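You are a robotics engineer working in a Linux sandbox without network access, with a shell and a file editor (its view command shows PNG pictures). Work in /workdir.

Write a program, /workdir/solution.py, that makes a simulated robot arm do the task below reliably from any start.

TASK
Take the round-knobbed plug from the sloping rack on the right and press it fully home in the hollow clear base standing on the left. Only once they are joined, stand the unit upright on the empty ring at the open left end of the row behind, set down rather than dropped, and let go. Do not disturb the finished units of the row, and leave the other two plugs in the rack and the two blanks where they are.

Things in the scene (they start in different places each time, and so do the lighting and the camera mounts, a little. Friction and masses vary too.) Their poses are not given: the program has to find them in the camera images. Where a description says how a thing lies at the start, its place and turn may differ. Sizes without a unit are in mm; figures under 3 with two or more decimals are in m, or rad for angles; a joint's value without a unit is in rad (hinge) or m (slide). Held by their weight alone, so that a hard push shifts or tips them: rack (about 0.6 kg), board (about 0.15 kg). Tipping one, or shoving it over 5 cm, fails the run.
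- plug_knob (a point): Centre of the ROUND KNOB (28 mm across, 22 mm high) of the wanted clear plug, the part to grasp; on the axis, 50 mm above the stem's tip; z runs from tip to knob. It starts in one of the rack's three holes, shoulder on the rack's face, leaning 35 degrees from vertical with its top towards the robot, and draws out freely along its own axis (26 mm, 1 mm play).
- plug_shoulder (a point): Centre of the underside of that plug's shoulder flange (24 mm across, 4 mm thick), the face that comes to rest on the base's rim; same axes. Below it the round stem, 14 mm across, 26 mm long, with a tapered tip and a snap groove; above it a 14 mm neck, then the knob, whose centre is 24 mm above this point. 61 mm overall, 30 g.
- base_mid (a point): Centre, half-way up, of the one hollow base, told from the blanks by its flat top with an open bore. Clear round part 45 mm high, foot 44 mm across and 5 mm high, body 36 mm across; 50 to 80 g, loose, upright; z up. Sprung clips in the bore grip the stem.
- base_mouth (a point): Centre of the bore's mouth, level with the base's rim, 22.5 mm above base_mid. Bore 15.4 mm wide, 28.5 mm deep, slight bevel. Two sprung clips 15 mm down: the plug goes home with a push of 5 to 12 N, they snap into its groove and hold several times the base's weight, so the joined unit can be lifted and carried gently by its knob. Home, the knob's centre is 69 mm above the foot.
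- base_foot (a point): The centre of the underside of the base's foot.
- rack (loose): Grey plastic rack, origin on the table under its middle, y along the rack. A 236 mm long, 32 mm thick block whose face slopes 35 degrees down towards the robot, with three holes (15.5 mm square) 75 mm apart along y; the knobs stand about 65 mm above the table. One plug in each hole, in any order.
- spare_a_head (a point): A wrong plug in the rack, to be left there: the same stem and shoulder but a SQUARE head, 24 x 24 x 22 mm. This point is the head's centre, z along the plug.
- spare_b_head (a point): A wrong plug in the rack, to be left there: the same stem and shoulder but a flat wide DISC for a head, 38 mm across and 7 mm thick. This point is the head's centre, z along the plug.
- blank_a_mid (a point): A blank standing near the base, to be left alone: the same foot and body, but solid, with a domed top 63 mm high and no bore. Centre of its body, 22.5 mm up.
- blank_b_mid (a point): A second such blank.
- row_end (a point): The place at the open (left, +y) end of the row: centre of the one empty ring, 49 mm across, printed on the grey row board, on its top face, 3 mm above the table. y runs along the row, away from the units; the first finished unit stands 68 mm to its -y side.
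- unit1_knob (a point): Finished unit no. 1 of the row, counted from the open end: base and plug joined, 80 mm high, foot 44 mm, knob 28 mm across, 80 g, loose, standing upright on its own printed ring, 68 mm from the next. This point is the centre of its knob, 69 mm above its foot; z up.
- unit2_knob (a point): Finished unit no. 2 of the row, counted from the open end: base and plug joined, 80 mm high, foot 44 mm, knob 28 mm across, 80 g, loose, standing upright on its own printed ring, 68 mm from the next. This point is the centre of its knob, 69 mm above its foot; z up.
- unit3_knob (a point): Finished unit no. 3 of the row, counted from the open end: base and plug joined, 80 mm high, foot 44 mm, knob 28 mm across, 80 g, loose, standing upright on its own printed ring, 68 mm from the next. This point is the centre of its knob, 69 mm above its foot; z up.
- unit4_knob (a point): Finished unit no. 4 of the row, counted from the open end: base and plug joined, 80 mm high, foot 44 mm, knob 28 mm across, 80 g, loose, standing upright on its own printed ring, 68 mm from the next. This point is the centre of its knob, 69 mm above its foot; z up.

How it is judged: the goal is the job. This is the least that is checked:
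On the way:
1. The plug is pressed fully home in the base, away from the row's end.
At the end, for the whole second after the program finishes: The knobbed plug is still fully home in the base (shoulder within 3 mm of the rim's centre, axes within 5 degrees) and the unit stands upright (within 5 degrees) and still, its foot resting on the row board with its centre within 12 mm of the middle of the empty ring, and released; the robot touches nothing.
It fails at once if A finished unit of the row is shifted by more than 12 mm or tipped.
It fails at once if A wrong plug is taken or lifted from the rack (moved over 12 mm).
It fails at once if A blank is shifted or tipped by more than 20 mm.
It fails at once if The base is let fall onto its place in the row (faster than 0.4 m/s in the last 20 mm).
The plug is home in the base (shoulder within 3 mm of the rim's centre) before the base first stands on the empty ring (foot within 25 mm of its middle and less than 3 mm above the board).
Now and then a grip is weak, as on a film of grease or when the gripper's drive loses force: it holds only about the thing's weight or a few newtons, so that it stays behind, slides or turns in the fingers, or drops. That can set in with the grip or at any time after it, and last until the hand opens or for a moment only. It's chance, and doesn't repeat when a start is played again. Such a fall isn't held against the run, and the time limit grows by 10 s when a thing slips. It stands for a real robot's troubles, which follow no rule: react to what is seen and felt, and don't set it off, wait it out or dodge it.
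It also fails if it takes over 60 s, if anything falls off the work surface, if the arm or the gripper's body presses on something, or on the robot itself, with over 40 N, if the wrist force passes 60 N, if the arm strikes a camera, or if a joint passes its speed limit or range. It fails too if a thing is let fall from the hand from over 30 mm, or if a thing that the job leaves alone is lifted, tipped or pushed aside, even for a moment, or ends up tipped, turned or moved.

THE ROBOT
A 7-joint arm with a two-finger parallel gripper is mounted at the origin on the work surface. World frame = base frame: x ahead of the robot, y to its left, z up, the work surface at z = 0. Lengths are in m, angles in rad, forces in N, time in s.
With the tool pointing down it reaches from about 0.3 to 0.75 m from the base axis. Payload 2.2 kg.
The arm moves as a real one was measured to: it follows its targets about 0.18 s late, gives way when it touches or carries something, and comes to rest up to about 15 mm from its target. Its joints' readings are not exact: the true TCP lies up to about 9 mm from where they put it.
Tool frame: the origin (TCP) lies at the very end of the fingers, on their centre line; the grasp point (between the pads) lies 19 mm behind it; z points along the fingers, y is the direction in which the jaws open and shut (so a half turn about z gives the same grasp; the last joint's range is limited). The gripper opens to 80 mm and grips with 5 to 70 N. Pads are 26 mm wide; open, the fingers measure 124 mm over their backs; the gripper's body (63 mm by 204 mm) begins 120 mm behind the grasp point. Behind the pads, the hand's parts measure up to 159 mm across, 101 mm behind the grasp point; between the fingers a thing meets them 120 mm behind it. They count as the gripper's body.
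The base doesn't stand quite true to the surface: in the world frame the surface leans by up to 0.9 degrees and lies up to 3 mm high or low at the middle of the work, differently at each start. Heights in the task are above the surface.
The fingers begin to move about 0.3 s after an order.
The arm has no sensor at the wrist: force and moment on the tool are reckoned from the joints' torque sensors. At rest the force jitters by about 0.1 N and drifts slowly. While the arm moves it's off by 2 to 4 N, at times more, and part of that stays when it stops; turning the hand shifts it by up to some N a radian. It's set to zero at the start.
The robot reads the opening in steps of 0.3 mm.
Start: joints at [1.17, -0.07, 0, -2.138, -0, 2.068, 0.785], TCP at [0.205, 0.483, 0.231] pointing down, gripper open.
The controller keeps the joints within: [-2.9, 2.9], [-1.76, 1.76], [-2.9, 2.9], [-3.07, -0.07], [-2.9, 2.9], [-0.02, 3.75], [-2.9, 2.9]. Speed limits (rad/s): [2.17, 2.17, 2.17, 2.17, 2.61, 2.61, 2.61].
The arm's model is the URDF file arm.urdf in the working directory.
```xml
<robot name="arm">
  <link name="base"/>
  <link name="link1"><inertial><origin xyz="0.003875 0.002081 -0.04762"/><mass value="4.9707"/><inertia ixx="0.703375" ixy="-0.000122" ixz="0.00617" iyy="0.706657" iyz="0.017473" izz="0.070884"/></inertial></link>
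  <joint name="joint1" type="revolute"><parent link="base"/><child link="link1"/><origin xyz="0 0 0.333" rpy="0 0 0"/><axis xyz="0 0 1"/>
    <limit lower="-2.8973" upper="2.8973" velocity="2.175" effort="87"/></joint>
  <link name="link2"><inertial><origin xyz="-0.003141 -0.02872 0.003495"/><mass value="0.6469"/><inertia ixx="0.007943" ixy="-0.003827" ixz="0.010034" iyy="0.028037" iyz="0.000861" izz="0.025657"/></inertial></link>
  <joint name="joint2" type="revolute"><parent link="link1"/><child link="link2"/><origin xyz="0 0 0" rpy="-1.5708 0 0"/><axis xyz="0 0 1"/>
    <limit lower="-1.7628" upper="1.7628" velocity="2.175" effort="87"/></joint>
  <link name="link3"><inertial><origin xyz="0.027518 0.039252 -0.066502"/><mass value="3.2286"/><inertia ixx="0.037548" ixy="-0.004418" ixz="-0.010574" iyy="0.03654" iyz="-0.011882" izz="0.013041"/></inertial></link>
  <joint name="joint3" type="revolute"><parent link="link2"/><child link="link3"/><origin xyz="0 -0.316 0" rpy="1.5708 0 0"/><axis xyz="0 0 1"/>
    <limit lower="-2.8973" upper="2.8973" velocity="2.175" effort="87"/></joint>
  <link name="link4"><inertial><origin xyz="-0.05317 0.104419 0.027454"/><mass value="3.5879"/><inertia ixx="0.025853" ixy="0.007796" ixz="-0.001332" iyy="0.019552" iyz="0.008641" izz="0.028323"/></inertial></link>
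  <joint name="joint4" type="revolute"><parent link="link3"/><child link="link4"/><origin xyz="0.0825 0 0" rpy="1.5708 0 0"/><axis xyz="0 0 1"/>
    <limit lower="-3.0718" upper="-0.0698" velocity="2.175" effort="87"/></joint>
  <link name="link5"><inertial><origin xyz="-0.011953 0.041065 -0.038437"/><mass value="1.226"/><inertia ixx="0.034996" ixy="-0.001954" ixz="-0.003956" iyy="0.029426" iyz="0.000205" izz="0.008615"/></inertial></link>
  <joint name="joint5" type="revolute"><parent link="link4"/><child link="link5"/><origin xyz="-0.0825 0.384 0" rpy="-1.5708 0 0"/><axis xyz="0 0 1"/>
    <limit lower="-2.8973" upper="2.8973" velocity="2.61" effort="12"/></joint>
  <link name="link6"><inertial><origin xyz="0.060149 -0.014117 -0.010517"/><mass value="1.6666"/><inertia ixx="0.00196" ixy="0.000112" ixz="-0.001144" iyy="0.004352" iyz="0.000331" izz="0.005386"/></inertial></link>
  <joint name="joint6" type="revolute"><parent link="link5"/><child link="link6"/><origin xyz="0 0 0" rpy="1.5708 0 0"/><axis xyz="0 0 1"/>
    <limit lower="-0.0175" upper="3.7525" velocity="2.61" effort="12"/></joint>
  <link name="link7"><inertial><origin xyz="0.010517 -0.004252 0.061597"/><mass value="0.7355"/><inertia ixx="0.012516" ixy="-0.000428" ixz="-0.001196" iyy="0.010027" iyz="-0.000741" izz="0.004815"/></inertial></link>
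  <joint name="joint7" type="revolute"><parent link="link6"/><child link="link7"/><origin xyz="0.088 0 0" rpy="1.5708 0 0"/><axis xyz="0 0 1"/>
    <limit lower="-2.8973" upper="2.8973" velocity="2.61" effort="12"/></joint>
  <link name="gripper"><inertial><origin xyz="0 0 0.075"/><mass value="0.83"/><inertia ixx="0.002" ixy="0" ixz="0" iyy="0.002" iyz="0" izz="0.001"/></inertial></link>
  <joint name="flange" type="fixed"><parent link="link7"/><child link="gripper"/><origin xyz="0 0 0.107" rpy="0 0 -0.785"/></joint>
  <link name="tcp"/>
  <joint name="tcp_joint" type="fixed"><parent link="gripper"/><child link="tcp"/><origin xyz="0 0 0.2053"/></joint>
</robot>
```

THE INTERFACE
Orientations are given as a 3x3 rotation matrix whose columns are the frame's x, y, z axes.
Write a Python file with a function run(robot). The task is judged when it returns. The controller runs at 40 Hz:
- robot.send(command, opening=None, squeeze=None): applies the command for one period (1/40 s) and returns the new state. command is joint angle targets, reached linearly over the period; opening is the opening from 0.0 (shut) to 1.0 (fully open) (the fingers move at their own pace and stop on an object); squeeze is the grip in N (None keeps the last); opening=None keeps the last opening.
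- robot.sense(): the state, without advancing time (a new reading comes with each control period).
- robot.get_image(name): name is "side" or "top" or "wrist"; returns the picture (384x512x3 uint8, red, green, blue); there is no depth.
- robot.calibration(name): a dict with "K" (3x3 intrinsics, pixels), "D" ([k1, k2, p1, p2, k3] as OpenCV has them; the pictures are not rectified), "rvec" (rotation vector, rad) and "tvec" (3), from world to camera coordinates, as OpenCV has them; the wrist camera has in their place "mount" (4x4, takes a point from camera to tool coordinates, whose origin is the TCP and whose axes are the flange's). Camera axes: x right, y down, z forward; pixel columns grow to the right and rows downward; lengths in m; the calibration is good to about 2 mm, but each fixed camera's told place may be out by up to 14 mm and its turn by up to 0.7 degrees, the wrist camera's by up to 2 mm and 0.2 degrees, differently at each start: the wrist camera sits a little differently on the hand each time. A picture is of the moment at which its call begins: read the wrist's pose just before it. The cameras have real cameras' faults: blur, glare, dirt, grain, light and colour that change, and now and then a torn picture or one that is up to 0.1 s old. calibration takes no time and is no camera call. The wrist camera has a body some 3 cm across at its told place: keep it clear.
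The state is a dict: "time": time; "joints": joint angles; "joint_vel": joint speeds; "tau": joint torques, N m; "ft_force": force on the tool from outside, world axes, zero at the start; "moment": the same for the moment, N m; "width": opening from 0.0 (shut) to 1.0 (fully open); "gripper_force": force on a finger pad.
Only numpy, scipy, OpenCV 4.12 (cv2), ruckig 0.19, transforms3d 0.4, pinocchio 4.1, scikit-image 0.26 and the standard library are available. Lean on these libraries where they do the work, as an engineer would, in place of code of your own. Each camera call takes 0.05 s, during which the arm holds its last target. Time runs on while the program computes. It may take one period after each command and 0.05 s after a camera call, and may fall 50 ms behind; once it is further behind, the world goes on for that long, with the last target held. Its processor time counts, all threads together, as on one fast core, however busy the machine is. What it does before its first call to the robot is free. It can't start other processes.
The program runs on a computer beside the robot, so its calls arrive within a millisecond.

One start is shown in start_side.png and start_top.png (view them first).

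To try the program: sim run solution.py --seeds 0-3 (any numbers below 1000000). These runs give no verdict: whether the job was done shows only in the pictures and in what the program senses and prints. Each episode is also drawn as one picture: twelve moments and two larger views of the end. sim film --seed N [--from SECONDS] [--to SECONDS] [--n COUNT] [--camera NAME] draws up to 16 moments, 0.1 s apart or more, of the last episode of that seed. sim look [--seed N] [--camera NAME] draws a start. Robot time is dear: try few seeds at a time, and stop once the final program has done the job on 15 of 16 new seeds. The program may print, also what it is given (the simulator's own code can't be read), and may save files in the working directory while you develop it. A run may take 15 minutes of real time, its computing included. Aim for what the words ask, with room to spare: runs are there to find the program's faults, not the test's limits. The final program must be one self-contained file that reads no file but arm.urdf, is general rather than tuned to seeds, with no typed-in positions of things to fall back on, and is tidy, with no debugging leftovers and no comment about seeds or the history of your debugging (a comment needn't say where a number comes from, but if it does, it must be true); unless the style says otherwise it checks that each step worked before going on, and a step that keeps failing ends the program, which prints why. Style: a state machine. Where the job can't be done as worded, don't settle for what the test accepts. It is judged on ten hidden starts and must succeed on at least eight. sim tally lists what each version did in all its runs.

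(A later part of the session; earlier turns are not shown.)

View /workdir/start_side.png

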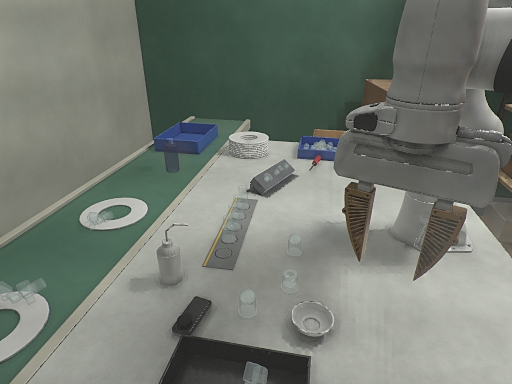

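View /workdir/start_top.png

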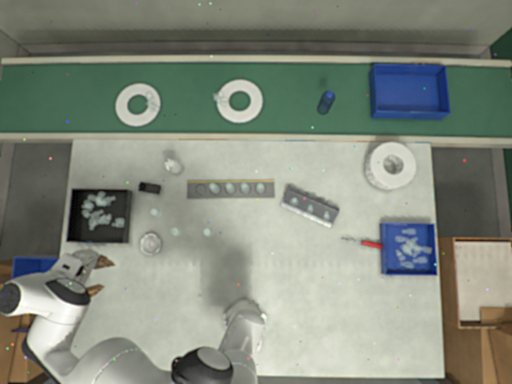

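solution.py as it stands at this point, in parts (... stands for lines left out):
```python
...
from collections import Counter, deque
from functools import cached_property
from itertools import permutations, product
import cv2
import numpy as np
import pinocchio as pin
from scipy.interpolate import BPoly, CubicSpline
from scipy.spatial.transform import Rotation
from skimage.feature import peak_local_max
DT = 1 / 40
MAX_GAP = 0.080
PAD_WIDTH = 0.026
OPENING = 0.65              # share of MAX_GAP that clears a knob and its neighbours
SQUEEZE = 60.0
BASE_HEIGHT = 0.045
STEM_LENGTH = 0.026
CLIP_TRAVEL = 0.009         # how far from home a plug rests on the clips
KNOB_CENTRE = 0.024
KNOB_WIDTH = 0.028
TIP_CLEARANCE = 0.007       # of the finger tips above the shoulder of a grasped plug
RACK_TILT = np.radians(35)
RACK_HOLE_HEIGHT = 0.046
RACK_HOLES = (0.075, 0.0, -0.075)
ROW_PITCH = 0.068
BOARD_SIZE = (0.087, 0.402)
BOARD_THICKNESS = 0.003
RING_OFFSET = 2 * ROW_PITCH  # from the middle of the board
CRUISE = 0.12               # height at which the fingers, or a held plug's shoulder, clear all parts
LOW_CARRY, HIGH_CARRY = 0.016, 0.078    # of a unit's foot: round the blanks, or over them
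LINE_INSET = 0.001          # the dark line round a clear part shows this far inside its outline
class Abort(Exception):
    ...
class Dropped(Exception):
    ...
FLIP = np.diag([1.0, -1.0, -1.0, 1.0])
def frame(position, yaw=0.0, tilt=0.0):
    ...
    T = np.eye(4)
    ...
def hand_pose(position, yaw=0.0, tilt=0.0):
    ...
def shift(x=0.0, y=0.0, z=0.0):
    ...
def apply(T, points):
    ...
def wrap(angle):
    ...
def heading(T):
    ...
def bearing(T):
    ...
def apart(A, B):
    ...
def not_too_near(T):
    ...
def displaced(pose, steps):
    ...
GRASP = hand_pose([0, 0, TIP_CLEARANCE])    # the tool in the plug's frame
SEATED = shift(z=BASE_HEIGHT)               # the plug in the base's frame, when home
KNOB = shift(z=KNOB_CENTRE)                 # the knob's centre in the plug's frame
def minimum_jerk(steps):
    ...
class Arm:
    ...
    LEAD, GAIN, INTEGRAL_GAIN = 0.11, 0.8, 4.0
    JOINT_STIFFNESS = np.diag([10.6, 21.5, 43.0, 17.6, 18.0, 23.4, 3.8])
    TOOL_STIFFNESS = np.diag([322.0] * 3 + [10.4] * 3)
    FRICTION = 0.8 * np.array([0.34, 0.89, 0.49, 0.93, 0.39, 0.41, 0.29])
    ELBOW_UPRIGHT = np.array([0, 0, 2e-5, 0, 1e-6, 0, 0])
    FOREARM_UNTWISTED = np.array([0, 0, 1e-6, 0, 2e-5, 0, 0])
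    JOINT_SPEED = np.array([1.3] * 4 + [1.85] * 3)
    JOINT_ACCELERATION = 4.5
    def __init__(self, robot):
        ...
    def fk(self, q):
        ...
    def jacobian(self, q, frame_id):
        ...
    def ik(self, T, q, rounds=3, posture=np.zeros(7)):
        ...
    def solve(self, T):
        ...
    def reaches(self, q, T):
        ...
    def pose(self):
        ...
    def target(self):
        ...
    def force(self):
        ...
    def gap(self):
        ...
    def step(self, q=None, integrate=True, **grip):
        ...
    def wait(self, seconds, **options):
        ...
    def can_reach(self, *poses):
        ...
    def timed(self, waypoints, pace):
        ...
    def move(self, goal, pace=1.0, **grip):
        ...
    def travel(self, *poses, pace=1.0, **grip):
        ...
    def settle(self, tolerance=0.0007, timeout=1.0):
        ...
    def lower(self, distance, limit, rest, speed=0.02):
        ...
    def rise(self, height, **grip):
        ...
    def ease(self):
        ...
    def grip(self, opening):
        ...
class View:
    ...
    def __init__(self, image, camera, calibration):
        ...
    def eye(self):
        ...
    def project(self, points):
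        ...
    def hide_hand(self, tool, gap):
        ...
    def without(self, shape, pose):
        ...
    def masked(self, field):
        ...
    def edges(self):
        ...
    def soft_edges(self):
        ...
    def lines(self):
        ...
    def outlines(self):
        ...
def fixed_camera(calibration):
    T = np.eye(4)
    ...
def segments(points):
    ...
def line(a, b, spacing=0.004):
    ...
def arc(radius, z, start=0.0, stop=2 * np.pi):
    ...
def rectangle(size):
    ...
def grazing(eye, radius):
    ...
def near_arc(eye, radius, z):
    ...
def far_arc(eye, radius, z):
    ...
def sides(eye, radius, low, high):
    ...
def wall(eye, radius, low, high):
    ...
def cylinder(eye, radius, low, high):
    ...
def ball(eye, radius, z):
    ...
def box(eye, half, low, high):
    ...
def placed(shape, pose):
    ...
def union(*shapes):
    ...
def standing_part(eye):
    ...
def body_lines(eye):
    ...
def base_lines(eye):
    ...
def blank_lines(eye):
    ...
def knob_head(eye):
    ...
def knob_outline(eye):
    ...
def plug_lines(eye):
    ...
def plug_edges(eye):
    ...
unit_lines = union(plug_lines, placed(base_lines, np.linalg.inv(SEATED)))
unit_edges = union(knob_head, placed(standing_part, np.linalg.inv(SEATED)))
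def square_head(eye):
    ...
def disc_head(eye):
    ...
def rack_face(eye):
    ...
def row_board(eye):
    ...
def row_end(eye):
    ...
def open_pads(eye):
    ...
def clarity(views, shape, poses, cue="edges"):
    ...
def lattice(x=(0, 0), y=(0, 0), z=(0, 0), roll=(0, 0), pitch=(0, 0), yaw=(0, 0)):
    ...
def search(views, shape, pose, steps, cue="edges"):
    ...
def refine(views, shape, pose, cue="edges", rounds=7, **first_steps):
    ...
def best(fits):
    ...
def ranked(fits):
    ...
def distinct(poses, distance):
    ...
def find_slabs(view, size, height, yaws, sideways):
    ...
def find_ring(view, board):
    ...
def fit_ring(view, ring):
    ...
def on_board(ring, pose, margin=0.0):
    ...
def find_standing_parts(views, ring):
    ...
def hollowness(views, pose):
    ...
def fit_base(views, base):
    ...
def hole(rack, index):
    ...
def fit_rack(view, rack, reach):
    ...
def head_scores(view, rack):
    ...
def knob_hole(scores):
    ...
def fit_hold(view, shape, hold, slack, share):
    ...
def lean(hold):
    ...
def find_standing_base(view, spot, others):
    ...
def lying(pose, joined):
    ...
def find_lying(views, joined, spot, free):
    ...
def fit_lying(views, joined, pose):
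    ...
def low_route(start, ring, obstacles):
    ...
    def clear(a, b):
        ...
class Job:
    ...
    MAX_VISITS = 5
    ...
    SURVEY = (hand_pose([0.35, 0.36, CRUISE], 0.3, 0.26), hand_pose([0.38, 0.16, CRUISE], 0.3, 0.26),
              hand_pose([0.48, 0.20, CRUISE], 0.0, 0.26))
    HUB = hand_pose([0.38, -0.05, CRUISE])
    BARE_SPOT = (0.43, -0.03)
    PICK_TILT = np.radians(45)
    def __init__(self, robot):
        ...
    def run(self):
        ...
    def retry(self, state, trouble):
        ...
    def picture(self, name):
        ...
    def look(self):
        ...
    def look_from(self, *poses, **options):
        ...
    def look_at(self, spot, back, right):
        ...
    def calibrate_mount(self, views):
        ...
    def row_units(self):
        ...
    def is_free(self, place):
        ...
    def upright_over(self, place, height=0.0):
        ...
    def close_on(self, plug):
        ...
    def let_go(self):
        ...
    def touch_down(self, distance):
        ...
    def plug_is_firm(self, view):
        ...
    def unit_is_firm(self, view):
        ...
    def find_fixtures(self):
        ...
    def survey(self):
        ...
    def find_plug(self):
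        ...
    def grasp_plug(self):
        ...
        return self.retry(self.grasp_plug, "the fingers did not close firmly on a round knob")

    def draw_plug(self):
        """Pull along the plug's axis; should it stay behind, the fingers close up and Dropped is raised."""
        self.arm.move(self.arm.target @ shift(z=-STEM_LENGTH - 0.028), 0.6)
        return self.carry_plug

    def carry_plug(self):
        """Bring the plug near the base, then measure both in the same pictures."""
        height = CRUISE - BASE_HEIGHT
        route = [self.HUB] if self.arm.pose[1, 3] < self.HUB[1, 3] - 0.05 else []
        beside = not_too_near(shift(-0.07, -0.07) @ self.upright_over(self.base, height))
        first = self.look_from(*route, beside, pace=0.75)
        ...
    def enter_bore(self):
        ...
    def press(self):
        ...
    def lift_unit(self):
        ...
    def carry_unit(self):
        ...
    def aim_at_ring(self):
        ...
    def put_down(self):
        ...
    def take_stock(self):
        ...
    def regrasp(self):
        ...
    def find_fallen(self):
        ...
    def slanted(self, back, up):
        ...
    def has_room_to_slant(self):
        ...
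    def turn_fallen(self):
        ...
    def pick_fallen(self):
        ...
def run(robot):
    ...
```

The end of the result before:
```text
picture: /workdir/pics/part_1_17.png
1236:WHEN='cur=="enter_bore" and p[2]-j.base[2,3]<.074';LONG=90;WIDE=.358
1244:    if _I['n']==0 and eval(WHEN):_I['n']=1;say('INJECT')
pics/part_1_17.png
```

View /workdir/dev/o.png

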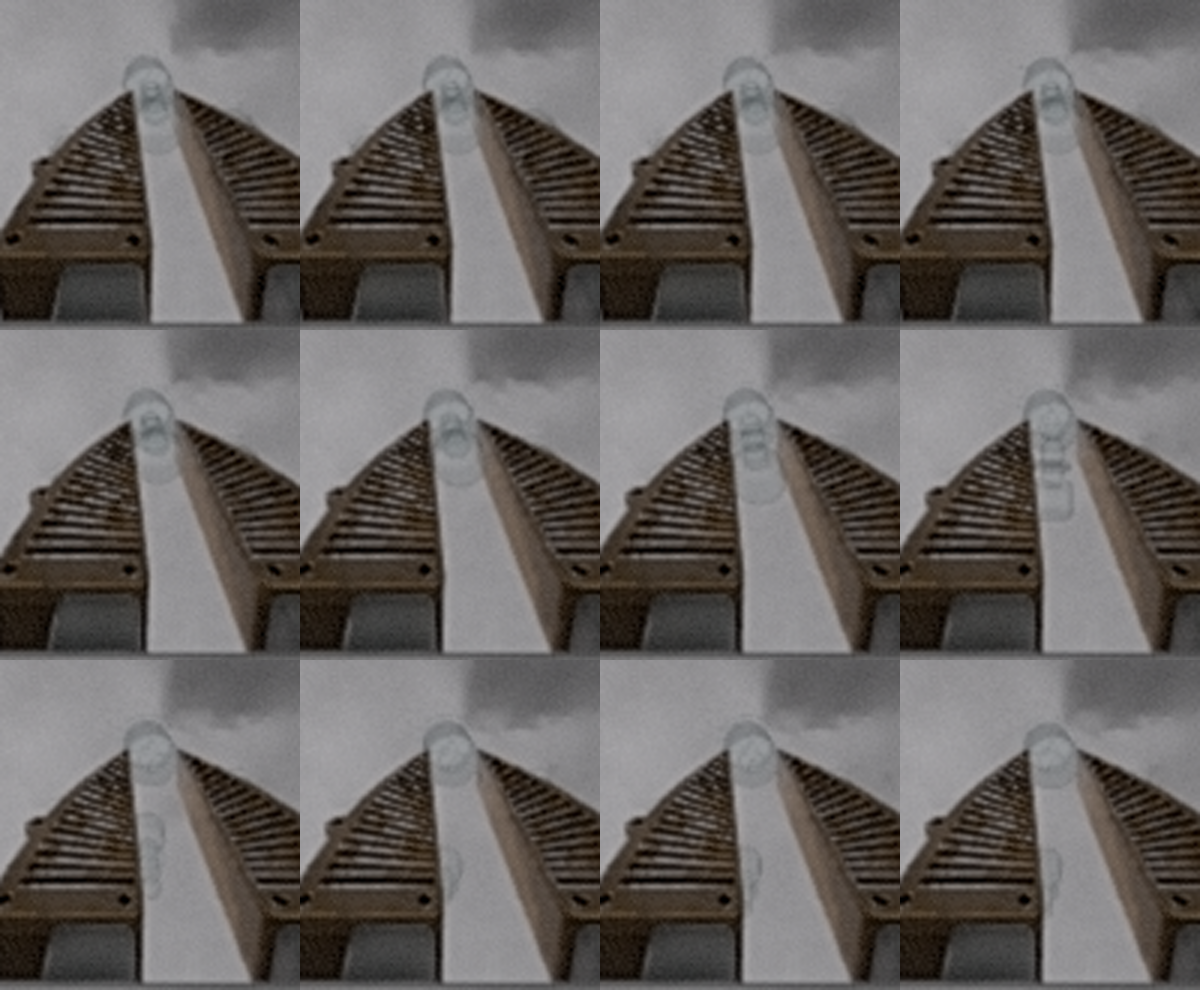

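```bash
cd /workdir && cat src/2view.py; cat dev/lib.py dev/wrap.py
```

```text
# ---------------------------------------------------------------- pictures

class View:
    """A picture with the pose and the optics of the camera that took it.

    Its cues (edges, soft_edges, lines, outlines) hold, per pixel, the doubled-angle direction
    across a contour, scaled by how clearly it stands out, and whether the pixel shows the scene.
    """

    def __init__(self, image, camera, calibration):
        self.image, self.camera = image, camera
        self.K, self.k1 = np.asarray(calibration["K"]), calibration["D"][0]
        self.mask = np.ones(image.shape[:2], np.float32)
        self.tool = None

    @property
    def eye(self):
        return self.camera[:3, 3]

    def project(self, points):
        local = (points - self.eye) @ self.camera[:3, :3]
        flat = local[..., :2] / np.maximum(local[..., 2:], 0.01)
        if self.k1:
            flat = flat * (1 + self.k1 * (flat ** 2).sum(-1, keepdims=True))
        return (flat * (self.K[0, 0], self.K[1, 1]) + self.K[:2, 2]).astype(np.float32)

    def hide_hand(self, tool, gap):
        """Mask the fingers and the gripper's body."""
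        self.tool = tool
        profile = ((-0.002, 0.002), (0.003, 0.002), (0.038, -0.075), (0.040, -0.14), (-0.002, -0.14))
        for side in (-1, 1):
            corners = [[x, side * (gap / 2 + y), z] for x in (-0.015, 0.015) for y, z in profile]
            cv2.fillConvexPoly(self.mask, cv2.convexHull(self.project(apply(tool, corners)).round().astype(int)), 0)
        self.mask[335:] = 0

    def without(self, shape, pose):
        """The same view, with the contours of a known thing masked."""
        view = View(self.image, self.camera, {"K": self.K, "D": [self.k1]})
        view.tool, view.mask = self.tool, self.mask.copy()
        cv2.polylines(view.mask, self.project(placed(shape, pose)(self.eye)).round().astype(np.int32), False, 0, 3)
        return view

    def masked(self, field):
        return np.dstack([field * self.mask[..., None], self.mask])

    @cached_property
    def edges(self):
        colour = np.log(cv2.GaussianBlur(self.image.astype(np.float32), (0, 0), 0.6) + 10)
        channels = cv2.transform(colour, np.array([[0.3, 0.5, 0.2], [-1.0, 0.7, 0.3]], np.float32))
        gx, gy = (cv2.Scharr(channels, -1, dx, 1 - dx, scale=1 / 32) for dx in (1, 0))
        xx, yy, xy = (m[..., 0] + m[..., 1] for m in (gx * gx, gy * gy, gx * gy))
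        tensor = cv2.GaussianBlur(np.dstack([xx - yy, 2 * xy, xx + yy]), (0, 0), 0.8)
        energy = tensor[..., 2]
        noise = np.percentile(energy[::4, ::4], 30) + 1e-8
        around = cv2.GaussianBlur(energy, (0, 0), 3.0)
        return self.masked(tensor[..., :2] / (0.6 * energy + 0.6 * around + 3 * noise)[..., None])

    @cached_property
    def soft_edges(self):
        return cv2.GaussianBlur(self.edges, (0, 0), 1.5)

    @cached_property
    def lines(self):
        """The hair-thin dark lines that clear parts show along their contours."""
        grey = np.log(cv2.GaussianBlur(self.image.mean(2, dtype=np.float32), (0, 0), 0.5) + 10)
        xx, yy, xy = (cv2.Sobel(grey, -1, dx, dy, ksize=3, scale=0.25) for dx, dy in ((2, 0), (0, 2), (1, 1)))
        spread = np.hypot(xx - yy, 2 * xy) + 1e-6
        slope = np.hypot(*(cv2.Sobel(grey, -1, dx, 1 - dx, scale=0.125) for dx in (1, 0)))
        depth = np.clip(np.minimum(spread, xx + yy) - 0.5 * slope, 0, None)
        noise = np.median(spread[::4, ::4])
        return self.masked(np.dstack([xx - yy, 2 * xy]) * (depth / (depth + 3 * noise) / spread)[..., None])

    @cached_property
    def outlines(self):
        return self.masked(self.lines[..., :2] + 0.3 * self.edges[..., :2])


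def fixed_camera(calibration):
    T = np.eye(4)
    T[:3, :3] = cv2.Rodrigues(np.asarray(calibration["rvec"], float))[0]
    T[:3, 3] = calibration["tvec"]
    return np.linalg.inv(T)


# ---------------------------------------------------------------- shapes
# A shape maps the eye's place, in the thing's own frame, to the line segments seen of the thing.

def segments(points):
    return np.stack([points[:-1], points[1:]], axis=1)


def line(a, b, spacing=0.004):
    return segments(np.linspace(a, b, int(np.linalg.norm(np.subtract(a, b)) / spacing) + 2))


def arc(radius, z, start=0.0, stop=2 * np.pi):
    angle = np.linspace(start, stop, int((stop - start) * radius / 0.0035) + 2)
    return segments(np.column_stack([radius * np.cos(angle), radius * np.sin(angle), np.full_like(angle, z)]))


def rectangle(size):
    corners = np.array([[-1, -1, 0], [1, -1, 0], [1, 1, 0], [-1, 1, 0]]) * [*size, 0] / 2
    return np.concatenate([line(corners[i - 1], corners[i], 0.004 if i % 2 else 0.010) for i in range(4)])


def grazing(eye, radius):
    """The two angles between which a cylinder about the z axis faces the eye."""
    facing = np.arctan2(eye[1], eye[0])
    half = np.arccos(min(1.0, radius / (np.hypot(*eye[:2]) + 1e-9)))
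    return facing - half, facing + half


def near_arc(eye, radius, z):
    return arc(radius, z, *grazing(eye, radius))


def far_arc(eye, radius, z):
    first, last = grazing(eye, radius)
    return arc(radius, z, last, first + 2 * np.pi)


def sides(eye, radius, low, high):
    feet = [(radius * np.cos(angle), radius * np.sin(angle)) for angle in grazing(eye, radius)]
    return np.concatenate([line([*foot, low], [*foot, high]) for foot in feet])


def wall(eye, radius, low, high):
    """A cylinder's two grazing lines and the near part of its bottom rim."""
    return np.concatenate([near_arc(eye, radius, low), sides(eye, radius, low, high)])


def cylinder(eye, radius, low, high):
    return np.concatenate([wall(eye, radius, low, high), arc(radius, high)])


def ball(eye, radius, z):
    sight = eye - [0, 0, z]
    turn = Rotation.from_euler("ZY", [np.arctan2(sight[1], sight[0]), np.arctan2(np.hypot(*sight[:2]), sight[2])])
    return arc(radius, 0.0) @ turn.as_matrix().T + [0, 0, z]


def box(eye, half, low, high):
    """The edges of those faces of a square block that are turned to the eye."""
    bounds = np.array([[-half, -half, low], [half, half, high]])
    seen = np.array([eye < bounds[0], eye > bounds[1]])
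    edges = []
    for axis, i, j in product(range(3), range(2), range(2)):
        u, v = (axis + 1) % 3, (axis + 2) % 3
        if seen[i, u] or seen[j, v]:
            ends = bounds.copy()
            ends[:, u], ends[:, v] = bounds[i, u], bounds[j, v]
            edges.append(line(*ends))
    return np.concatenate(edges)


def placed(shape, pose):
    inverse = np.linalg.inv(pose)
    return lambda eye: apply(pose, shape(apply(inverse, eye)))


def union(*shapes):
    return lambda eye: np.concatenate([shape(eye) for shape in shapes])


def standing_part(eye):
    """A base or a blank, roughly."""
    return np.concatenate([cylinder(eye, 0.018, 0.005, BASE_HEIGHT), near_arc(eye, 0.022, 0.0)])


def body_lines(eye):
    return np.concatenate([wall(eye, 0.018 - LINE_INSET, 0.005, BASE_HEIGHT), near_arc(eye, 0.022 - LINE_INSET, 0.0)])


def base_lines(eye):
    radius, bore_floor = 0.018 - LINE_INSET, BASE_HEIGHT - 0.0285
    return np.concatenate([body_lines(eye), far_arc(eye, radius, BASE_HEIGHT), near_arc(eye, radius, bore_floor)])


def blank_lines(eye):
    return np.concatenate([body_lines(eye), ball(eye, 0.018 - LINE_INSET, BASE_HEIGHT)])


def knob_head(eye):
    return cylinder(eye, KNOB_WIDTH / 2, 0.013, 0.035)


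def knob_outline(eye):
    radius = KNOB_WIDTH / 2 - 0.7 * LINE_INSET
    return np.concatenate([wall(eye, radius, 0.013, 0.035), far_arc(eye, radius, 0.035)])


def plug_lines(eye):
    """The knob, the neck and the stem with its groove and tip; from the side, also the shoulder."""
    radius, taper = 0.007 - 0.7 * LINE_INSET, -0.0197
    tip = ball(eye, radius, taper)
    parts = [knob_outline(eye), sides(eye, radius, taper, 0.017), far_arc(eye, radius, 0.017),
             near_arc(eye, radius, -0.0105), far_arc(eye, radius, -0.0165), tip[tip[:, 0, 2] < taper]]
    if np.hypot(*eye[:2]) > eye[2]:
        parts += [near_arc(eye, 0.012 - LINE_INSET, 0.0), far_arc(eye, 0.012 - LINE_INSET, 0.004)]
    return np.concatenate(parts)


def plug_edges(eye):
    return np.concatenate([knob_head(eye), cylinder(eye, 0.012, 0.0, 0.004), wall(eye, 0.007, -0.023, 0.013)])


unit_lines = union(plug_lines, placed(base_lines, np.linalg.inv(SEATED)))
unit_edges = union(knob_head, placed(standing_part, np.linalg.inv(SEATED)))


def square_head(eye):
    return box(eye, 0.012, 0.013, 0.035)


def disc_head(eye):
    return cylinder(eye, 0.019, 0.013, 0.020)


def rack_face(eye):
    return rectangle((0.066, 0.236))


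def row_board(eye):
    """The printed rings and the board's outline, about the empty ring."""
    rings = [arc(0.0235, 0.0) - [0, i * ROW_PITCH, 0] for i in range(5)]
    return np.concatenate(rings + [rectangle(BOARD_SIZE) - [0, RING_OFFSET, 0]])


def row_end(eye):
    """The part of row_board near the empty ring, on which the table's lean has little effect."""
    whole = row_board(eye)
    return whole[whole[:, 0, 1] > -2.5 * ROW_PITCH]


def open_pads(eye):
    """The tips and the rear edges of the wide open fingers' pads, in the tool frame."""
    return np.concatenate([line([-0.013, y, 0], end, 0.002) for y in (-MAX_GAP / 2, MAX_GAP / 2)
                           for end in ([0.013, y, 0], [-0.013, y, -0.06])])


# ---------------------------------------------------------------- fitting

def clarity(views, shape, poses, cue="edges"):
    """For each of some nearby poses, how well the pictures back the shape: 0 on bare table, 1 if crisp."""
    poses = np.reshape(poses, (-1, 4, 4))
    inverse = np.linalg.inv(poses[len(poses) // 2])
    backed, visible = np.zeros(len(poses)), np.zeros(len(poses))
    for view in views:
        ends = shape(apply(inverse, view.eye)).reshape(-1, 3)
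        batch = 5000 // len(ends) + 1
        for i in range(0, len(poses), batch):
            some = poses[i:i + batch]
            pixels = view.project(ends @ some[:, :3, :3].transpose(0, 2, 1) + some[:, None, :3, 3])
            a, b = pixels[:, ::2], pixels[:, 1::2]
            field = cv2.remap(getattr(view, cue), (a + b) / 2, None, cv2.INTER_LINEAR)
            dx, dy = b[..., 0] - a[..., 0], b[..., 1] - a[..., 1]
            length = np.hypot(dx, dy) + 1e-6
            backed[i:i + batch] += (((dy * dy - dx * dx) * field[..., 0] - 2 * dx * dy * field[..., 1]) / length).sum(1)
            visible[i:i + batch] += (length * field[..., 2]).sum(1)
    return backed / (visible + 30)


def lattice(x=(0, 0), y=(0, 0), z=(0, 0), roll=(0, 0), pitch=(0, 0), yaw=(0, 0)):
    """All combinations of steps; each freedom is given as (step, number of steps to either side)."""
    axes = [step * np.arange(-count, count + 1) for step, count in (x, y, z, roll, pitch, yaw)]
    return np.stack(np.meshgrid(*axes, indexing="ij"), axis=-1).reshape(-1, 6)


def search(views, shape, pose, steps, cue="edges"):
    poses = displaced(pose, steps)
    scores = clarity(views, shape, poses, cue)
    return poses[scores.argmax()], scores.max()


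def refine(views, shape, pose, cue="edges", rounds=7, **first_steps):
    """Pattern search over the named freedoms."""
    steps = lattice(**{name: (step, 1) for name, step in first_steps.items()})
    for i in range(rounds):
        pose, score = search(views, shape, pose, steps * 0.7 ** i, cue)
    return pose, score


def best(fits):
    return max(fits, key=lambda fit: fit[1], default=(None, 0.0))


def ranked(fits):
    """The poses of some (pose, score) fits, best first."""
    return [pose for pose, _ in sorted(fits, key=lambda fit: -fit[1])]


def distinct(poses, distance):
    """The poses without those that lie close to an earlier one."""
    kept = []
    for pose in poses:
        if all(apart(pose, other) > distance for other in kept):
            kept.append(pose)
    return kept


# ---------------------------------------------------------------- finding things

def find_slabs(view, size, height, yaws, sideways):
    """Rough poses, best first, of grey rectangles darker than the table, with y within sideways."""
    step, band = 0.004, 3
    across, along = (round(side / 2 / step) for side in size)
    grey = np.log(cv2.medianBlur(view.image, 3).mean(2, dtype=np.float32) + 8)
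    blue = (view.image[..., 2] > 1.35 * view.image[..., 0] + 8).astype(np.float32)
    u, v = np.meshgrid(np.arange(0.3, 0.9, step), np.arange(-0.6, 0.6, step), indexing="ij")
    found = []
    for yaw in yaws:
        points = apply(frame([0, 0, height], yaw), np.dstack([u, v, 0 * u]))
        x, y, pixels = points[..., 0], points[..., 1], view.project(points)
        flat = cv2.remap(grey, pixels, None, cv2.INTER_LINEAR)
        side = cv2.blur(flat, (along // 2 * 2 - 3, 2 * band - 1))
        end = cv2.blur(flat, (2 * band - 1, 2 * across - 5))
        rises = [np.roll(side, (a * (across + band), half), (0, 1)) - np.roll(side, (a * (across - band), half), (0, 1))
                 for a in (-1, 1) for half in (-along // 2, along // 2)]
        rises += [np.roll(end, a * (along + band), 1) - np.roll(end, a * (along - band), 1) for a in (-1, 1)]
        plain = cv2.blur(cv2.remap(blue, pixels, None, cv2.INTER_LINEAR), (2 * along, 2 * across)) < 0.15
        in_reach = (x > 0.35) & (np.hypot(x, y) < 0.78) & (sideways[0] < y) & (y < sideways[1])
        score = (np.min(rises, 0) + np.minimum(rises, 0.4).mean(0)) * plain * in_reach
        peak = np.unravel_index(score.argmax(), score.shape)
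        if score[peak] > 0.05:
            found.append((frame([x[peak], y[peak], 0], yaw), score[peak]))
    return distinct(ranked(found), 0.06)


def find_ring(view, board):
    """The empty ring, from the board's rough pose; depth comes from the row's known size."""
    ring = board @ shift(y=RING_OFFSET, z=BOARD_THICKNESS)
    ring, _ = search([view], row_board, ring, lattice(x=(0.006, 7), y=(0.006, 8), yaw=(0.025, 2)), "soft_edges")
    ring, _ = refine([view], row_board, ring, "soft_edges", 3, x=0.003, y=0.003, z=0.004, yaw=0.012)
    return refine([view], row_board, ring, x=0.001, y=0.001, z=0.002, yaw=0.005)


def fit_ring(view, ring):
    """The empty ring, from a guess that is good to a centimetre."""
    ring, _ = search([view], row_end, ring, lattice(x=(0.002, 7), y=(0.002, 7)))
    return refine([view], row_end, ring, rounds=4, x=0.001, y=0.001, yaw=0.008)


def on_board(ring, pose, margin=0.0):
    x, y, _ = apply(np.linalg.inv(ring), pose[:3, 3])
    return abs(x) < BOARD_SIZE[0] / 2 + margin and abs(y + RING_OFFSET) < BOARD_SIZE[1] / 2 + margin


def find_standing_parts(views, ring):
    """The three likeliest clear parts standing on the left half of the table."""
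    tile = lattice(x=(0.005, 4), y=(0.005, 4))
    found = [search(views, standing_part, shift(x, y, ring[2, 3] - BOARD_THICKNESS), tile)
             for x in np.arange(0.35, 0.66, 0.045) for y in np.arange(0.06, 0.48, 0.045)]
    places = distinct([pose for pose in ranked(found) if not on_board(ring, pose, 0.012)], 0.04)
    fitted = [refine(views, standing_part, pose, rounds=4, x=0.002, y=0.002, z=0.003) for pose in places[:5]]
    return ranked(fit for fit in fitted if fit[1] > 0.35)[:3]


def hollowness(views, pose):
    """Evidence for the base against a blank: its flat-topped outline, and the clips' lines inside it."""
    (_, flat), (blank, domed) = (refine(views, shape, pose, "outlines", 5, x=0.001, y=0.001, z=0.002)
                                 for shape in (base_lines, blank_lines))
    clips = np.concatenate([arc(radius, BASE_HEIGHT - 0.015)[:, 0] for radius in np.arange(0.003, 0.0115, 0.001)])
    marks = area = 0.0
    for view in views:
        pixels = view.project(apply(pose, clips))
        outline = view.project(placed(blank_lines, blank)(view.eye).reshape(-1, 3))
        unexplained = np.linalg.norm(pixels[:, None] - outline, axis=2).min(1) > 2.2
        field = cv2.remap(view.lines, pixels[None], None, cv2.INTER_LINEAR)[0, unexplained]
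        marks += np.hypot(field[:, 0], field[:, 1]).sum()
        area += field[:, 2].sum()
    return flat - domed + marks / (area + 1)


def fit_base(views, base):
    """The base, from a guess that is good to a centimetre; the last view, the nearest, decides x and y."""
    fit, _ = search(views, standing_part, base, lattice(x=(0.002, 6), y=(0.002, 6)))
    fit, _ = search(views, base_lines, fit, lattice(x=(0.0008, 3), y=(0.0008, 3), z=(0.0015, 2)), "outlines")
    fit, _ = refine(views, base_lines, fit, "outlines", 4, x=0.0004, y=0.0004, z=0.001)
    say("  basez", fit, base[2, 3] * 1e3)
    fit[2, 3] += (base[2, 3] - fit[2, 3]) * 2 / 3
    return refine(views[-1:], base_lines, fit, "outlines", 4, x=0.0004, y=0.0004)


def hole(rack, index):
    """The frame of a plug in the rack, whose own frame is level and lies in the middle hole's mouth."""
    return rack @ frame([0, RACK_HOLES[index], 0], tilt=RACK_TILT)


def fit_rack(view, rack, reach):
    """The rack, from a guess that is good to reach; depth comes from its known size."""
    face = placed(rack_face, hole(np.eye(4), 1))
    loaded = union(face, *[placed(knob_head, hole(np.eye(4), i)) for i in range(3)])
    count = round(reach / 0.005)
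    around = lattice(x=(0.005, count), y=(0.005, count), yaw=(0.04, count // 3))
    rack, _ = search([view], loaded, rack, around, "soft_edges")
    rack, _ = refine([view], loaded, rack, "soft_edges", 4, x=0.002, y=0.002, z=0.004, yaw=0.02)
    return refine([view], face, rack, x=0.001, y=0.001, z=0.002, yaw=0.01)


def head_scores(view, rack):
    """Rows: the holes. Columns: how well the knob, the square and the disc fit there."""
    return np.array([[refine([view], head, hole(rack, i), rounds=3, x=0.0006, y=0.0006)[1]
                      for head in (knob_head, square_head, disc_head)] for i in range(3)])


def knob_hole(scores):
    """The hole that has the knob, in the best way of dealing the three heads to the three holes."""
    return max(permutations(range(3)), key=lambda heads: scores[range(3), heads].sum()).index(0)


def fit_hold(view, shape, hold, slack, share):
    """Where a held plug lies in the tool frame, and whether it has slipped from hold.

    It counts as firm if a shift within slack scores that share of the best that any slide
    in the plane of the jaws and any turn about the knob can score.
    """
    knob = view.tool @ hold @ KNOB
    shape = placed(shape, np.linalg.inv(KNOB))
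    near, near_score = search([view], shape, knob, lattice(x=(slack / 8, 8), y=(slack / 8, 3)), "outlines")
    slides = displaced(view.tool @ shift(y=(np.linalg.inv(view.tool) @ near)[1, 3], z=-0.014),
                       lattice(x=(0.001, 11), z=(0.005, 3)))
    found = []
    for tilt in lean(hold) + np.radians(np.arange(-42, 43, 3)):
        poses = slides @ np.linalg.inv(hand_pose([0, 0, 0], tilt=tilt))
        scores = clarity([view], shape, poses, "outlines")
        found.append((poses[scores.argmax()], scores.max()))
    far, far_score = best(refine([view], shape, pose, "outlines", 5, x=0.0006, z=0.002, pitch=0.02)
                          for pose in ranked(found)[:3])
    slipped = near_score < share * far_score
    say("  hold", np.linalg.inv(knob) @ near, near_score, (np.linalg.inv(knob) @ far)[:3, 3] * 1e3, (np.linalg.inv(knob) @ far)[0, 2], far_score, near_score / far_score)
    return np.linalg.inv(view.tool) @ (far if slipped else near) @ np.linalg.inv(KNOB), slipped


def lean(hold):
    """The tilt of the hand at which a held plug is upright."""
    return np.arctan2(hold[0, 2], -hold[2, 2])


def find_standing_base(view, spot, others):
    """A base that stands within a few centimetres of spot and is none of the other parts."""
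    found = [search([view], standing_part, shift(x, y) @ spot, lattice(x=(0.003, 6), y=(0.003, 6)))
             for x, y in product((-0.039, 0.0, 0.039), repeat=2)]
    places = distinct([pose for pose in ranked(found) if all(apart(pose, other) > 0.035 for other in others)], 0.01)
    around = lattice(x=(0.0008, 6), y=(0.0008, 6))
    return best(search([view], base_lines, pose, around, "outlines") for pose in [spot] + places[:3])


def lying(pose, joined):
    """The plug's frame at the place and heading of pose; a unit rests on its foot and its rim, knob down."""
    return frame(pose[:3, 3], heading(pose), np.pi / 2 + (np.arctan2(0.004, 0.040) if joined else 0.0))


def find_lying(views, joined, spot, free):
    """A plug or a unit on its side, within 20 cm of spot, at a place for which free holds."""
    grid = displaced(spot @ shift(z=KNOB_WIDTH / 2), lattice(x=(0.005, 40), y=(0.005, 40))).reshape(81, 81, 4, 4)
    busy = np.min([cv2.remap(cv2.GaussianBlur(np.hypot(view.edges[..., 0], view.edges[..., 1]), (0, 0), 7),
                             view.project(grid[..., :3, 3]), None, cv2.INTER_LINEAR) for view in views], axis=0)
    peaks = peak_local_max(busy, min_distance=4, exclude_border=False)
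    fits = []
    for place in [pose for pose in grid[tuple(peaks.T)] if free(pose)][:8]:
        found = [search(views, unit_edges if joined else plug_edges, lying(frame(place[:3, 3], yaw), joined),
                        lattice(y=(0.005, 3), z=(0.005, 5)), "soft_edges") for yaw in np.radians(np.arange(0, 360, 20))]
        fits += [fit_lying(views, joined, pose) for pose in ranked(found)[:2]]
    say("  lying", None, [round(float(s), 2) for _, s in fits])
    return best(fit for fit in fits if free(fit[0]))


def fit_lying(views, joined, pose):
    """Scored by both edges and lines, as things that are not clear show no lines."""
    edges, lines = (unit_edges, unit_lines) if joined else (plug_edges, plug_lines)
    pose, _ = search(views, edges, pose, lattice(y=(0.002, 4), z=(0.002, 4), roll=(0.07, 3)))
    pose, score = refine(views, edges, pose, rounds=4, y=0.001, z=0.001, roll=0.035)
    return pose, score + np.mean([search([view], lines, pose, lattice(y=(0.0007, 3), z=(0.0007, 3)), "outlines")[1]
                                  for view in views])


def low_route(start, ring, obstacles):
    """Stops on the shortest way round the obstacles to the board's edge before the ring, or None.

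    The way keeps out of the corner beyond both the start and the ring, where other things stand.
    """
    centres = np.array([other[:2, 3] for other in obstacles])
    shares = np.linspace(0, 1, 20)[:, None]

    def clear(a, b):
        points = a[:2, 3] + shares * (b - a)[:2, 3]
        in_corner = (points > [start[0, 3] + 0.01, ring[1, 3] + 0.05]).all(1)
        return not in_corner.any() and np.linalg.norm(points[:, None] - centres, axis=2).min() > 0.057

    if on_board(ring, start, 0.035) and clear(start, ring):
        return []
    gates = [gate for gate in (ring @ shift(-0.075, y) for y in (0.0, 0.04, -0.04, 0.08, -0.08)) if clear(gate, ring)]
    routes = [[gate] for gate in gates if clear(start, gate)]
    if gates and not routes:
        bends = [bend for bend in displaced(start, lattice(x=(0.02, 5), y=(0.02, 5)))
                 if 0.36 < bend[0, 3] < ring[0, 3] - 0.075 and bend[1, 3] < start[1, 3] + 0.03 and clear(start, bend)]
        routes = [[bend, gate] for gate in gates for bend in bends if clear(bend, gate)]
    return min(routes, key=lambda stops: sum(map(apart, [start] + stops, stops + [ring])), default=None)


import glob,pickle,time
for f in sorted(glob.glob('src/*.py')):exec(open(f).read())
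np.set_printoptions(precision=3,suppress=True,linewidth=170)
def say(*a):pass
def load(s):
    d=pickle.load(open(f'dev/s{s}.pkl','rb'));V=[]
    for r in d['views']:
        v=View(r['image'],r['camera'],d['cal']['wrist']);v.hide_hand(r['tool'],r['gap']);v.tool=r['tool'];v.t=r['t'];v.r=r;V.append(v)
    return d,V
def draw(v,items,c=None,r=32,Z=5):
    c=np.array(c) if c is not None else v.project(items[0][1][:3,3]+items[0][1][:3,2]*.02).round().astype(int)
    rx,ry=(r,r) if np.isscalar(r) else r
    im=cv2.getRectSubPix(v.image,(2*rx+1,2*ry+1),tuple(map(float,c)))[...,::-1].astype('f4');lo,hi=np.percentile(im,[8,99.8])
    im=cv2.resize(np.clip((im-lo)/(hi-lo+1)*255,0,255).astype('u1'),None,fx=Z,fy=Z,interpolation=2)
    for sh,T in items:
        for p in (v.project(placed(sh,T)(v.eye).mean(1))-c+(rx+.5,ry+.5))*Z-.5: cv2.circle(im,tuple(np.round(p).astype(int)),1,(0,0,255),-1)
    cv2.putText(im,f'{v.t:.1f}',(2,14),0,.5,(0,255,255))
    return im
def grid(L,n,f='dev/o.png'):
    L=L+[0*L[0]]*(-len(L)%n);cv2.imwrite(f,np.vstack([np.hstack(L[i:i+n]) for i in range(0,len(L),n)]))
class Fake:
    def sense(s):return dict(joints=np.array([1.17,-0.07,0,-2.138,0,2.068,.785]),ft_force=np.zeros(3))

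import pickle as _p, time as _t, os as _os
_L=dict(steps=[],views=[]);_J=[None]
def say(name,T=None,*a):
    print(f"{_J[0].sense()['time']:5.1f} {name}",'' if T is None else np.round(T[:3,3]*1e3,1),*[np.round(x,3) if isinstance(x,(float,np.floating,np.ndarray)) else x for x in a])
_step=Arm.step
def _s(self,*a,**k):
    try:_step(self,*a,**k)
    finally:_L['steps'].append((self.q,self.state))
Arm.step=_s
_look=Job.look
def _l(self,*a,**k):
    v=_look(self,*a,**k);_L['views'].append(dict(image=v.image,camera=v.camera,tool=self.arm.pose,gap=self.arm.gap,t=self.arm.state['time'],state=getattr(self,'current',''),scene={k:x.copy() for k,x in vars(self).items() if isinstance(x,np.ndarray)}));return v
Job.look=_l
_run=run
def run(robot):
    _J[0]=robot;_L['cal']={n:robot.calibration(n) for n in('top','side','wrist')};tag='%d'%(abs(_L['cal']['top']['tvec'][0])*1e8);print('TAG',tag)
    try:_run(robot)
    finally:_p.dump(_L,open(f'dev/tr_{tag}.pkl','wb'))
```

```bash
cd /workdir && cat > dev/t_q.py <<'E'
exec(open('dev/lib.py').read())
L=[]
for s in ['i17','i13','10','5']:
    d,V=load(s)
    vs=[v for v in V if v.r['state']=='carry_plug'][:2]
    nxt=[v for v in V if v.t>vs[1].t][0]
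    hold0=vs[0].r['scene']['hold']; hold=vs[1].r['scene']['hold']
    for v in vs:
        c=v.project((v.tool@hold)[:3,3]).round().astype(int)
        L+= [draw(v,[],c,r=(22,36),Z=6),draw(v,[(plug_lines,v.tool@hold)],c,r=(22,36),Z=6)]
    print(s,hold0[:3,3]*1e3,hold[:3,3]*1e3,lean(hold0),lean(hold))
grid(L,8)
d,V=load('i17')
for q,st in d['steps']:
    if 19.3<st['time']<21.2: print(round(st['time'],3),np.round(st['ft_force'],1),np.round(st['moment'],2),round(st['width']*80,1),round(st['gripper_force'],1))
E
OMP_NUM_THREADS=1 python3 dev/t_q.py
```

View /workdir/dev/o.png

```text
i17 [-2.006  0.     8.342] [-0.133  1.129  8.344] 0.0022924688443823307 0.0022924688443823303
i13 [-0.833  0.     7.371] [-1.958 -0.     7.369] 0.0010321625774755458 0.0010321625774755458
10 [-0.619  0.     7.101] [-0.379 -0.     7.099] 0.0010228458878034613 0.016022825518019923
5 [-0.665  0.     7.315] [-1.925  1.011  7.307] 0.000915523365099261 -0.011684473961470883
19.317 [1.4 0.7 0.7] [-0.21  0.35  0.22] 24.2 60.0
19.342 [1.6 0.2 0.3] [-0.09  0.38  0.27] 24.2 60.0
19.367 [1.2 0.3 1.2] [-0.14  0.35  0.22] 24.2 60.0
19.392 [1.6 0.4 0.2] [-0.09  0.39  0.27] 24.2 60.0
19.417 [1.5 0.2 0.4] [-0.03  0.33  0.27] 24.2 60.0
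19.442 [1.5 0.1 0.4] [-0.06  0.39  0.28] 24.2 60.0
19.467 [ 1.2 -0.1 -0.1] [0.06 0.28 0.23] 24.2 60.0
19.492 [1.2 0.1 0. ] [0.04 0.27 0.21] 24.2 60.0
19.517 [1.3 0.2 0.6] [-0.08  0.33  0.21] 24.2 60.0
19.542 [ 1.5 -0.1  0.5] [0.   0.35 0.26] 24.2 60.0
19.567 [ 1.4 -0.8  0.8] [0.12 0.3  0.26] 24.2 60.0
19.592 [ 0.9 -0.7  0.4] [0.16 0.21 0.19] 24.2 60.0
19.617 [ 1.4 -0.3  1.4] [-0.11  0.34  0.24] 24.2 60.0
19.642 [ 1.5 -0.6  1.3] [-0.03  0.36  0.29] 24.2 60.0
19.667 [1.9 0.3 1.6] [-0.28  0.46  0.3 ] 24.2 60.0
19.692 [ 2.  -0.5  1.7] [-0.16  0.53  0.39] 24.2 60.0
19.717 [ 2.1 -0.5  1.1] [-0.07  0.54  0.42] 24.2 60.0
19.742 [1.9 0.6 1.1] [-0.31  0.53  0.34] 24.2 60.0
19.767 [ 1.9 -0.4  0.6] [-0.04  0.51  0.39] 24.2 60.0
19.792 [ 2.2 -0.7  0.5] [-0.02  0.62  0.49] 24.2 60.0
19.817 [ 1.6 -0.2 -0.1] [0.14 0.3  0.28] 24.2 60.0
19.842 [ 0.9 -0.6 -0.6] [0.19 0.25 0.23] 24.2 60.0
19.867 [ 1.7 -1.1 -0.6] [0.27 0.37 0.37] 24.2 60.0
19.892 [ 2.  -1.  -0.1] [0.22 0.44 0.42] 24.2 60.0
19.917 [ 2.1 -1.2  0.7] [0.12 0.52 0.45] 24.2 60.0
19.942 [ 1.9 -0.7  0.7] [-0.01  0.49  0.4 ] 24.2 60.0
19.967 [ 1.7 -0.8  0.3] [0.1  0.42 0.37] 24.2 60.0
19.992 [ 1.6 -0.9  0.3] [0.12 0.4  0.36] 24.2 60.0
20.017 [ 1.3 -1.1  0.9] [0.06 0.33 0.28] 24.2 60.0
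20.042 [ 0.9 -0.9  1.3] [-0.    0.26  0.2 ] 24.2 60.0
20.067 [ 0.6 -1.1  1.3] [0.02 0.2  0.14] 24.2 60.0
20.092 [ 0.4 -1.1  1.6] [-0.04  0.22  0.13] 24.2 60.0
20.117 [ 0.4 -0.5  1.1] [-0.06  0.17  0.1 ] 24.2 60.0
20.142 [ 0.7 -0.3  1.1] [-0.09  0.24  0.14] 24.2 60.0
20.167 [ 0.9 -0.7  2. ] [-0.2   0.34  0.2 ] 24.2 60.0
20.192 [ 0.9 -0.7  1.6] [-0.09  0.33  0.21] 24.2 60.0
20.217 [ 0.8 -0.8  1. ] [0.01 0.3  0.21] 24.2 60.0
20.242 [ 1.4 -0.4  1.2] [-0.11  0.45  0.3 ] 24.2 60.0
20.267 [ 1.6 -0.5  1.6] [-0.12  0.4   0.29] 24.2 60.0
20.292 [ 2.1 -0.3  1.7] [-0.2   0.54  0.38] 24.2 60.0
20.317 [ 2.1 -0.4  1.4] [-0.17  0.55  0.41] 24.2 60.0
20.342 [ 2.3 -0.   1. ] [-0.15  0.58  0.43] 24.2 60.0
20.367 [2.1 0.6 2. ] [-0.42  0.57  0.34] 24.2 60.0
20.392 [2.1 0.5 1.6] [-0.36  0.55  0.36] 24.2 60.0
20.417 [ 1.1 -0.4  2.4] [-0.13  0.47  0.27] 24.2 60.0
20.442 [ 1.  -0.2  5.8] [-0.24  0.76  0.34] 24.2 60.0
20.467 [ 1.3 -0.5  5. ] [-0.16  0.87  0.42] 24.2 60.0
20.492 [ 1.4 -0.5  3.8] [-0.02  0.84  0.44] 25.2 21.3
20.517 [ 1.9 -0.4  3.1] [0.01 0.63 0.43] 26.4 3.5
20.542 [ 2.1 -0.6  2.5] [-0.06  0.58  0.44] 27.3 0.8
20.567 [ 2.3 -0.   2.1] [-0.2   0.55  0.41] 27.9 0.0
20.592 [ 2.8 -0.1  2.6] [-0.29  0.66  0.48] 28.2 0.0
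20.617 [2.  0.2 2.5] [-0.36  0.57  0.37] 28.5 0.0
20.642 [2.6 0.3 2. ] [-0.29  0.64  0.45] 28.5 0.0
20.667 [2.7 0.5 1.4] [-0.2   0.63  0.47] 28.5 0.0
20.692 [2.9 0.4 2.1] [-0.36  0.76  0.53] 28.5 0.0
20.717 [2.  0.7 1.4] [-0.37  0.62  0.38] 28.5 0.0
20.742 [2.  0.5 1.1] [-0.25  0.61  0.41] 28.5 0.0
20.767 [3.2 0.5 1.6] [-0.31  0.79  0.57] 28.5 0.0
20.792 [2.1 1.2 1.6] [-0.38  0.52  0.31] 28.5 0.0
20.817 [2.4 1.3 2.1] [-0.57  0.63  0.35] 28.5 0.0
20.842 [0.9 0.3 2.1] [-0.4   0.38  0.17] 28.5 0.0
20.867 [0.7 0.2 2. ] [-0.35  0.29  0.11] 28.5 0.0
20.892 [ 0.7 -0.5  2.6] [-0.31  0.31  0.14] 28.5 0.0
20.917 [ 1.6 -0.2  2. ] [-0.29  0.46  0.28] 28.5 0.0
20.942 [2.5 0.5 1.6] [-0.34  0.57  0.39] 28.5 0.0
20.967 [2.7 0.9 1.6] [-0.42  0.63  0.41] 28.5 0.0
20.992 [2.3 0.9 1.4] [-0.43  0.59  0.37] 28.5 0.0
21.017 [2.2 0.8 1.3] [-0.41  0.62  0.36] 28.5 0.0
21.042 [2.4 0.6 1.8] [-0.35  0.62  0.41] 28.5 0.0
21.067 [2.6 0.7 2. ] [-0.41  0.67  0.44] 28.5 0.0
21.092 [2.9 0.6 1.7] [-0.35  0.7   0.47] 28.5 0.0
21.117 [ 2.6 -0.2  1.9] [-0.21  0.7   0.5 ] 28.5 0.0
21.142 [ 3.1 -0.8  2.6] [-0.18  0.77  0.6 ] 28.5 0.0
21.167 [ 3.1 -0.6  1.9] [-0.11  0.72  0.57] 28.5 0.0
21.192 [ 2.8 -0.8  2.3] [-0.13  0.68  0.55] 28.5 0.0
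```

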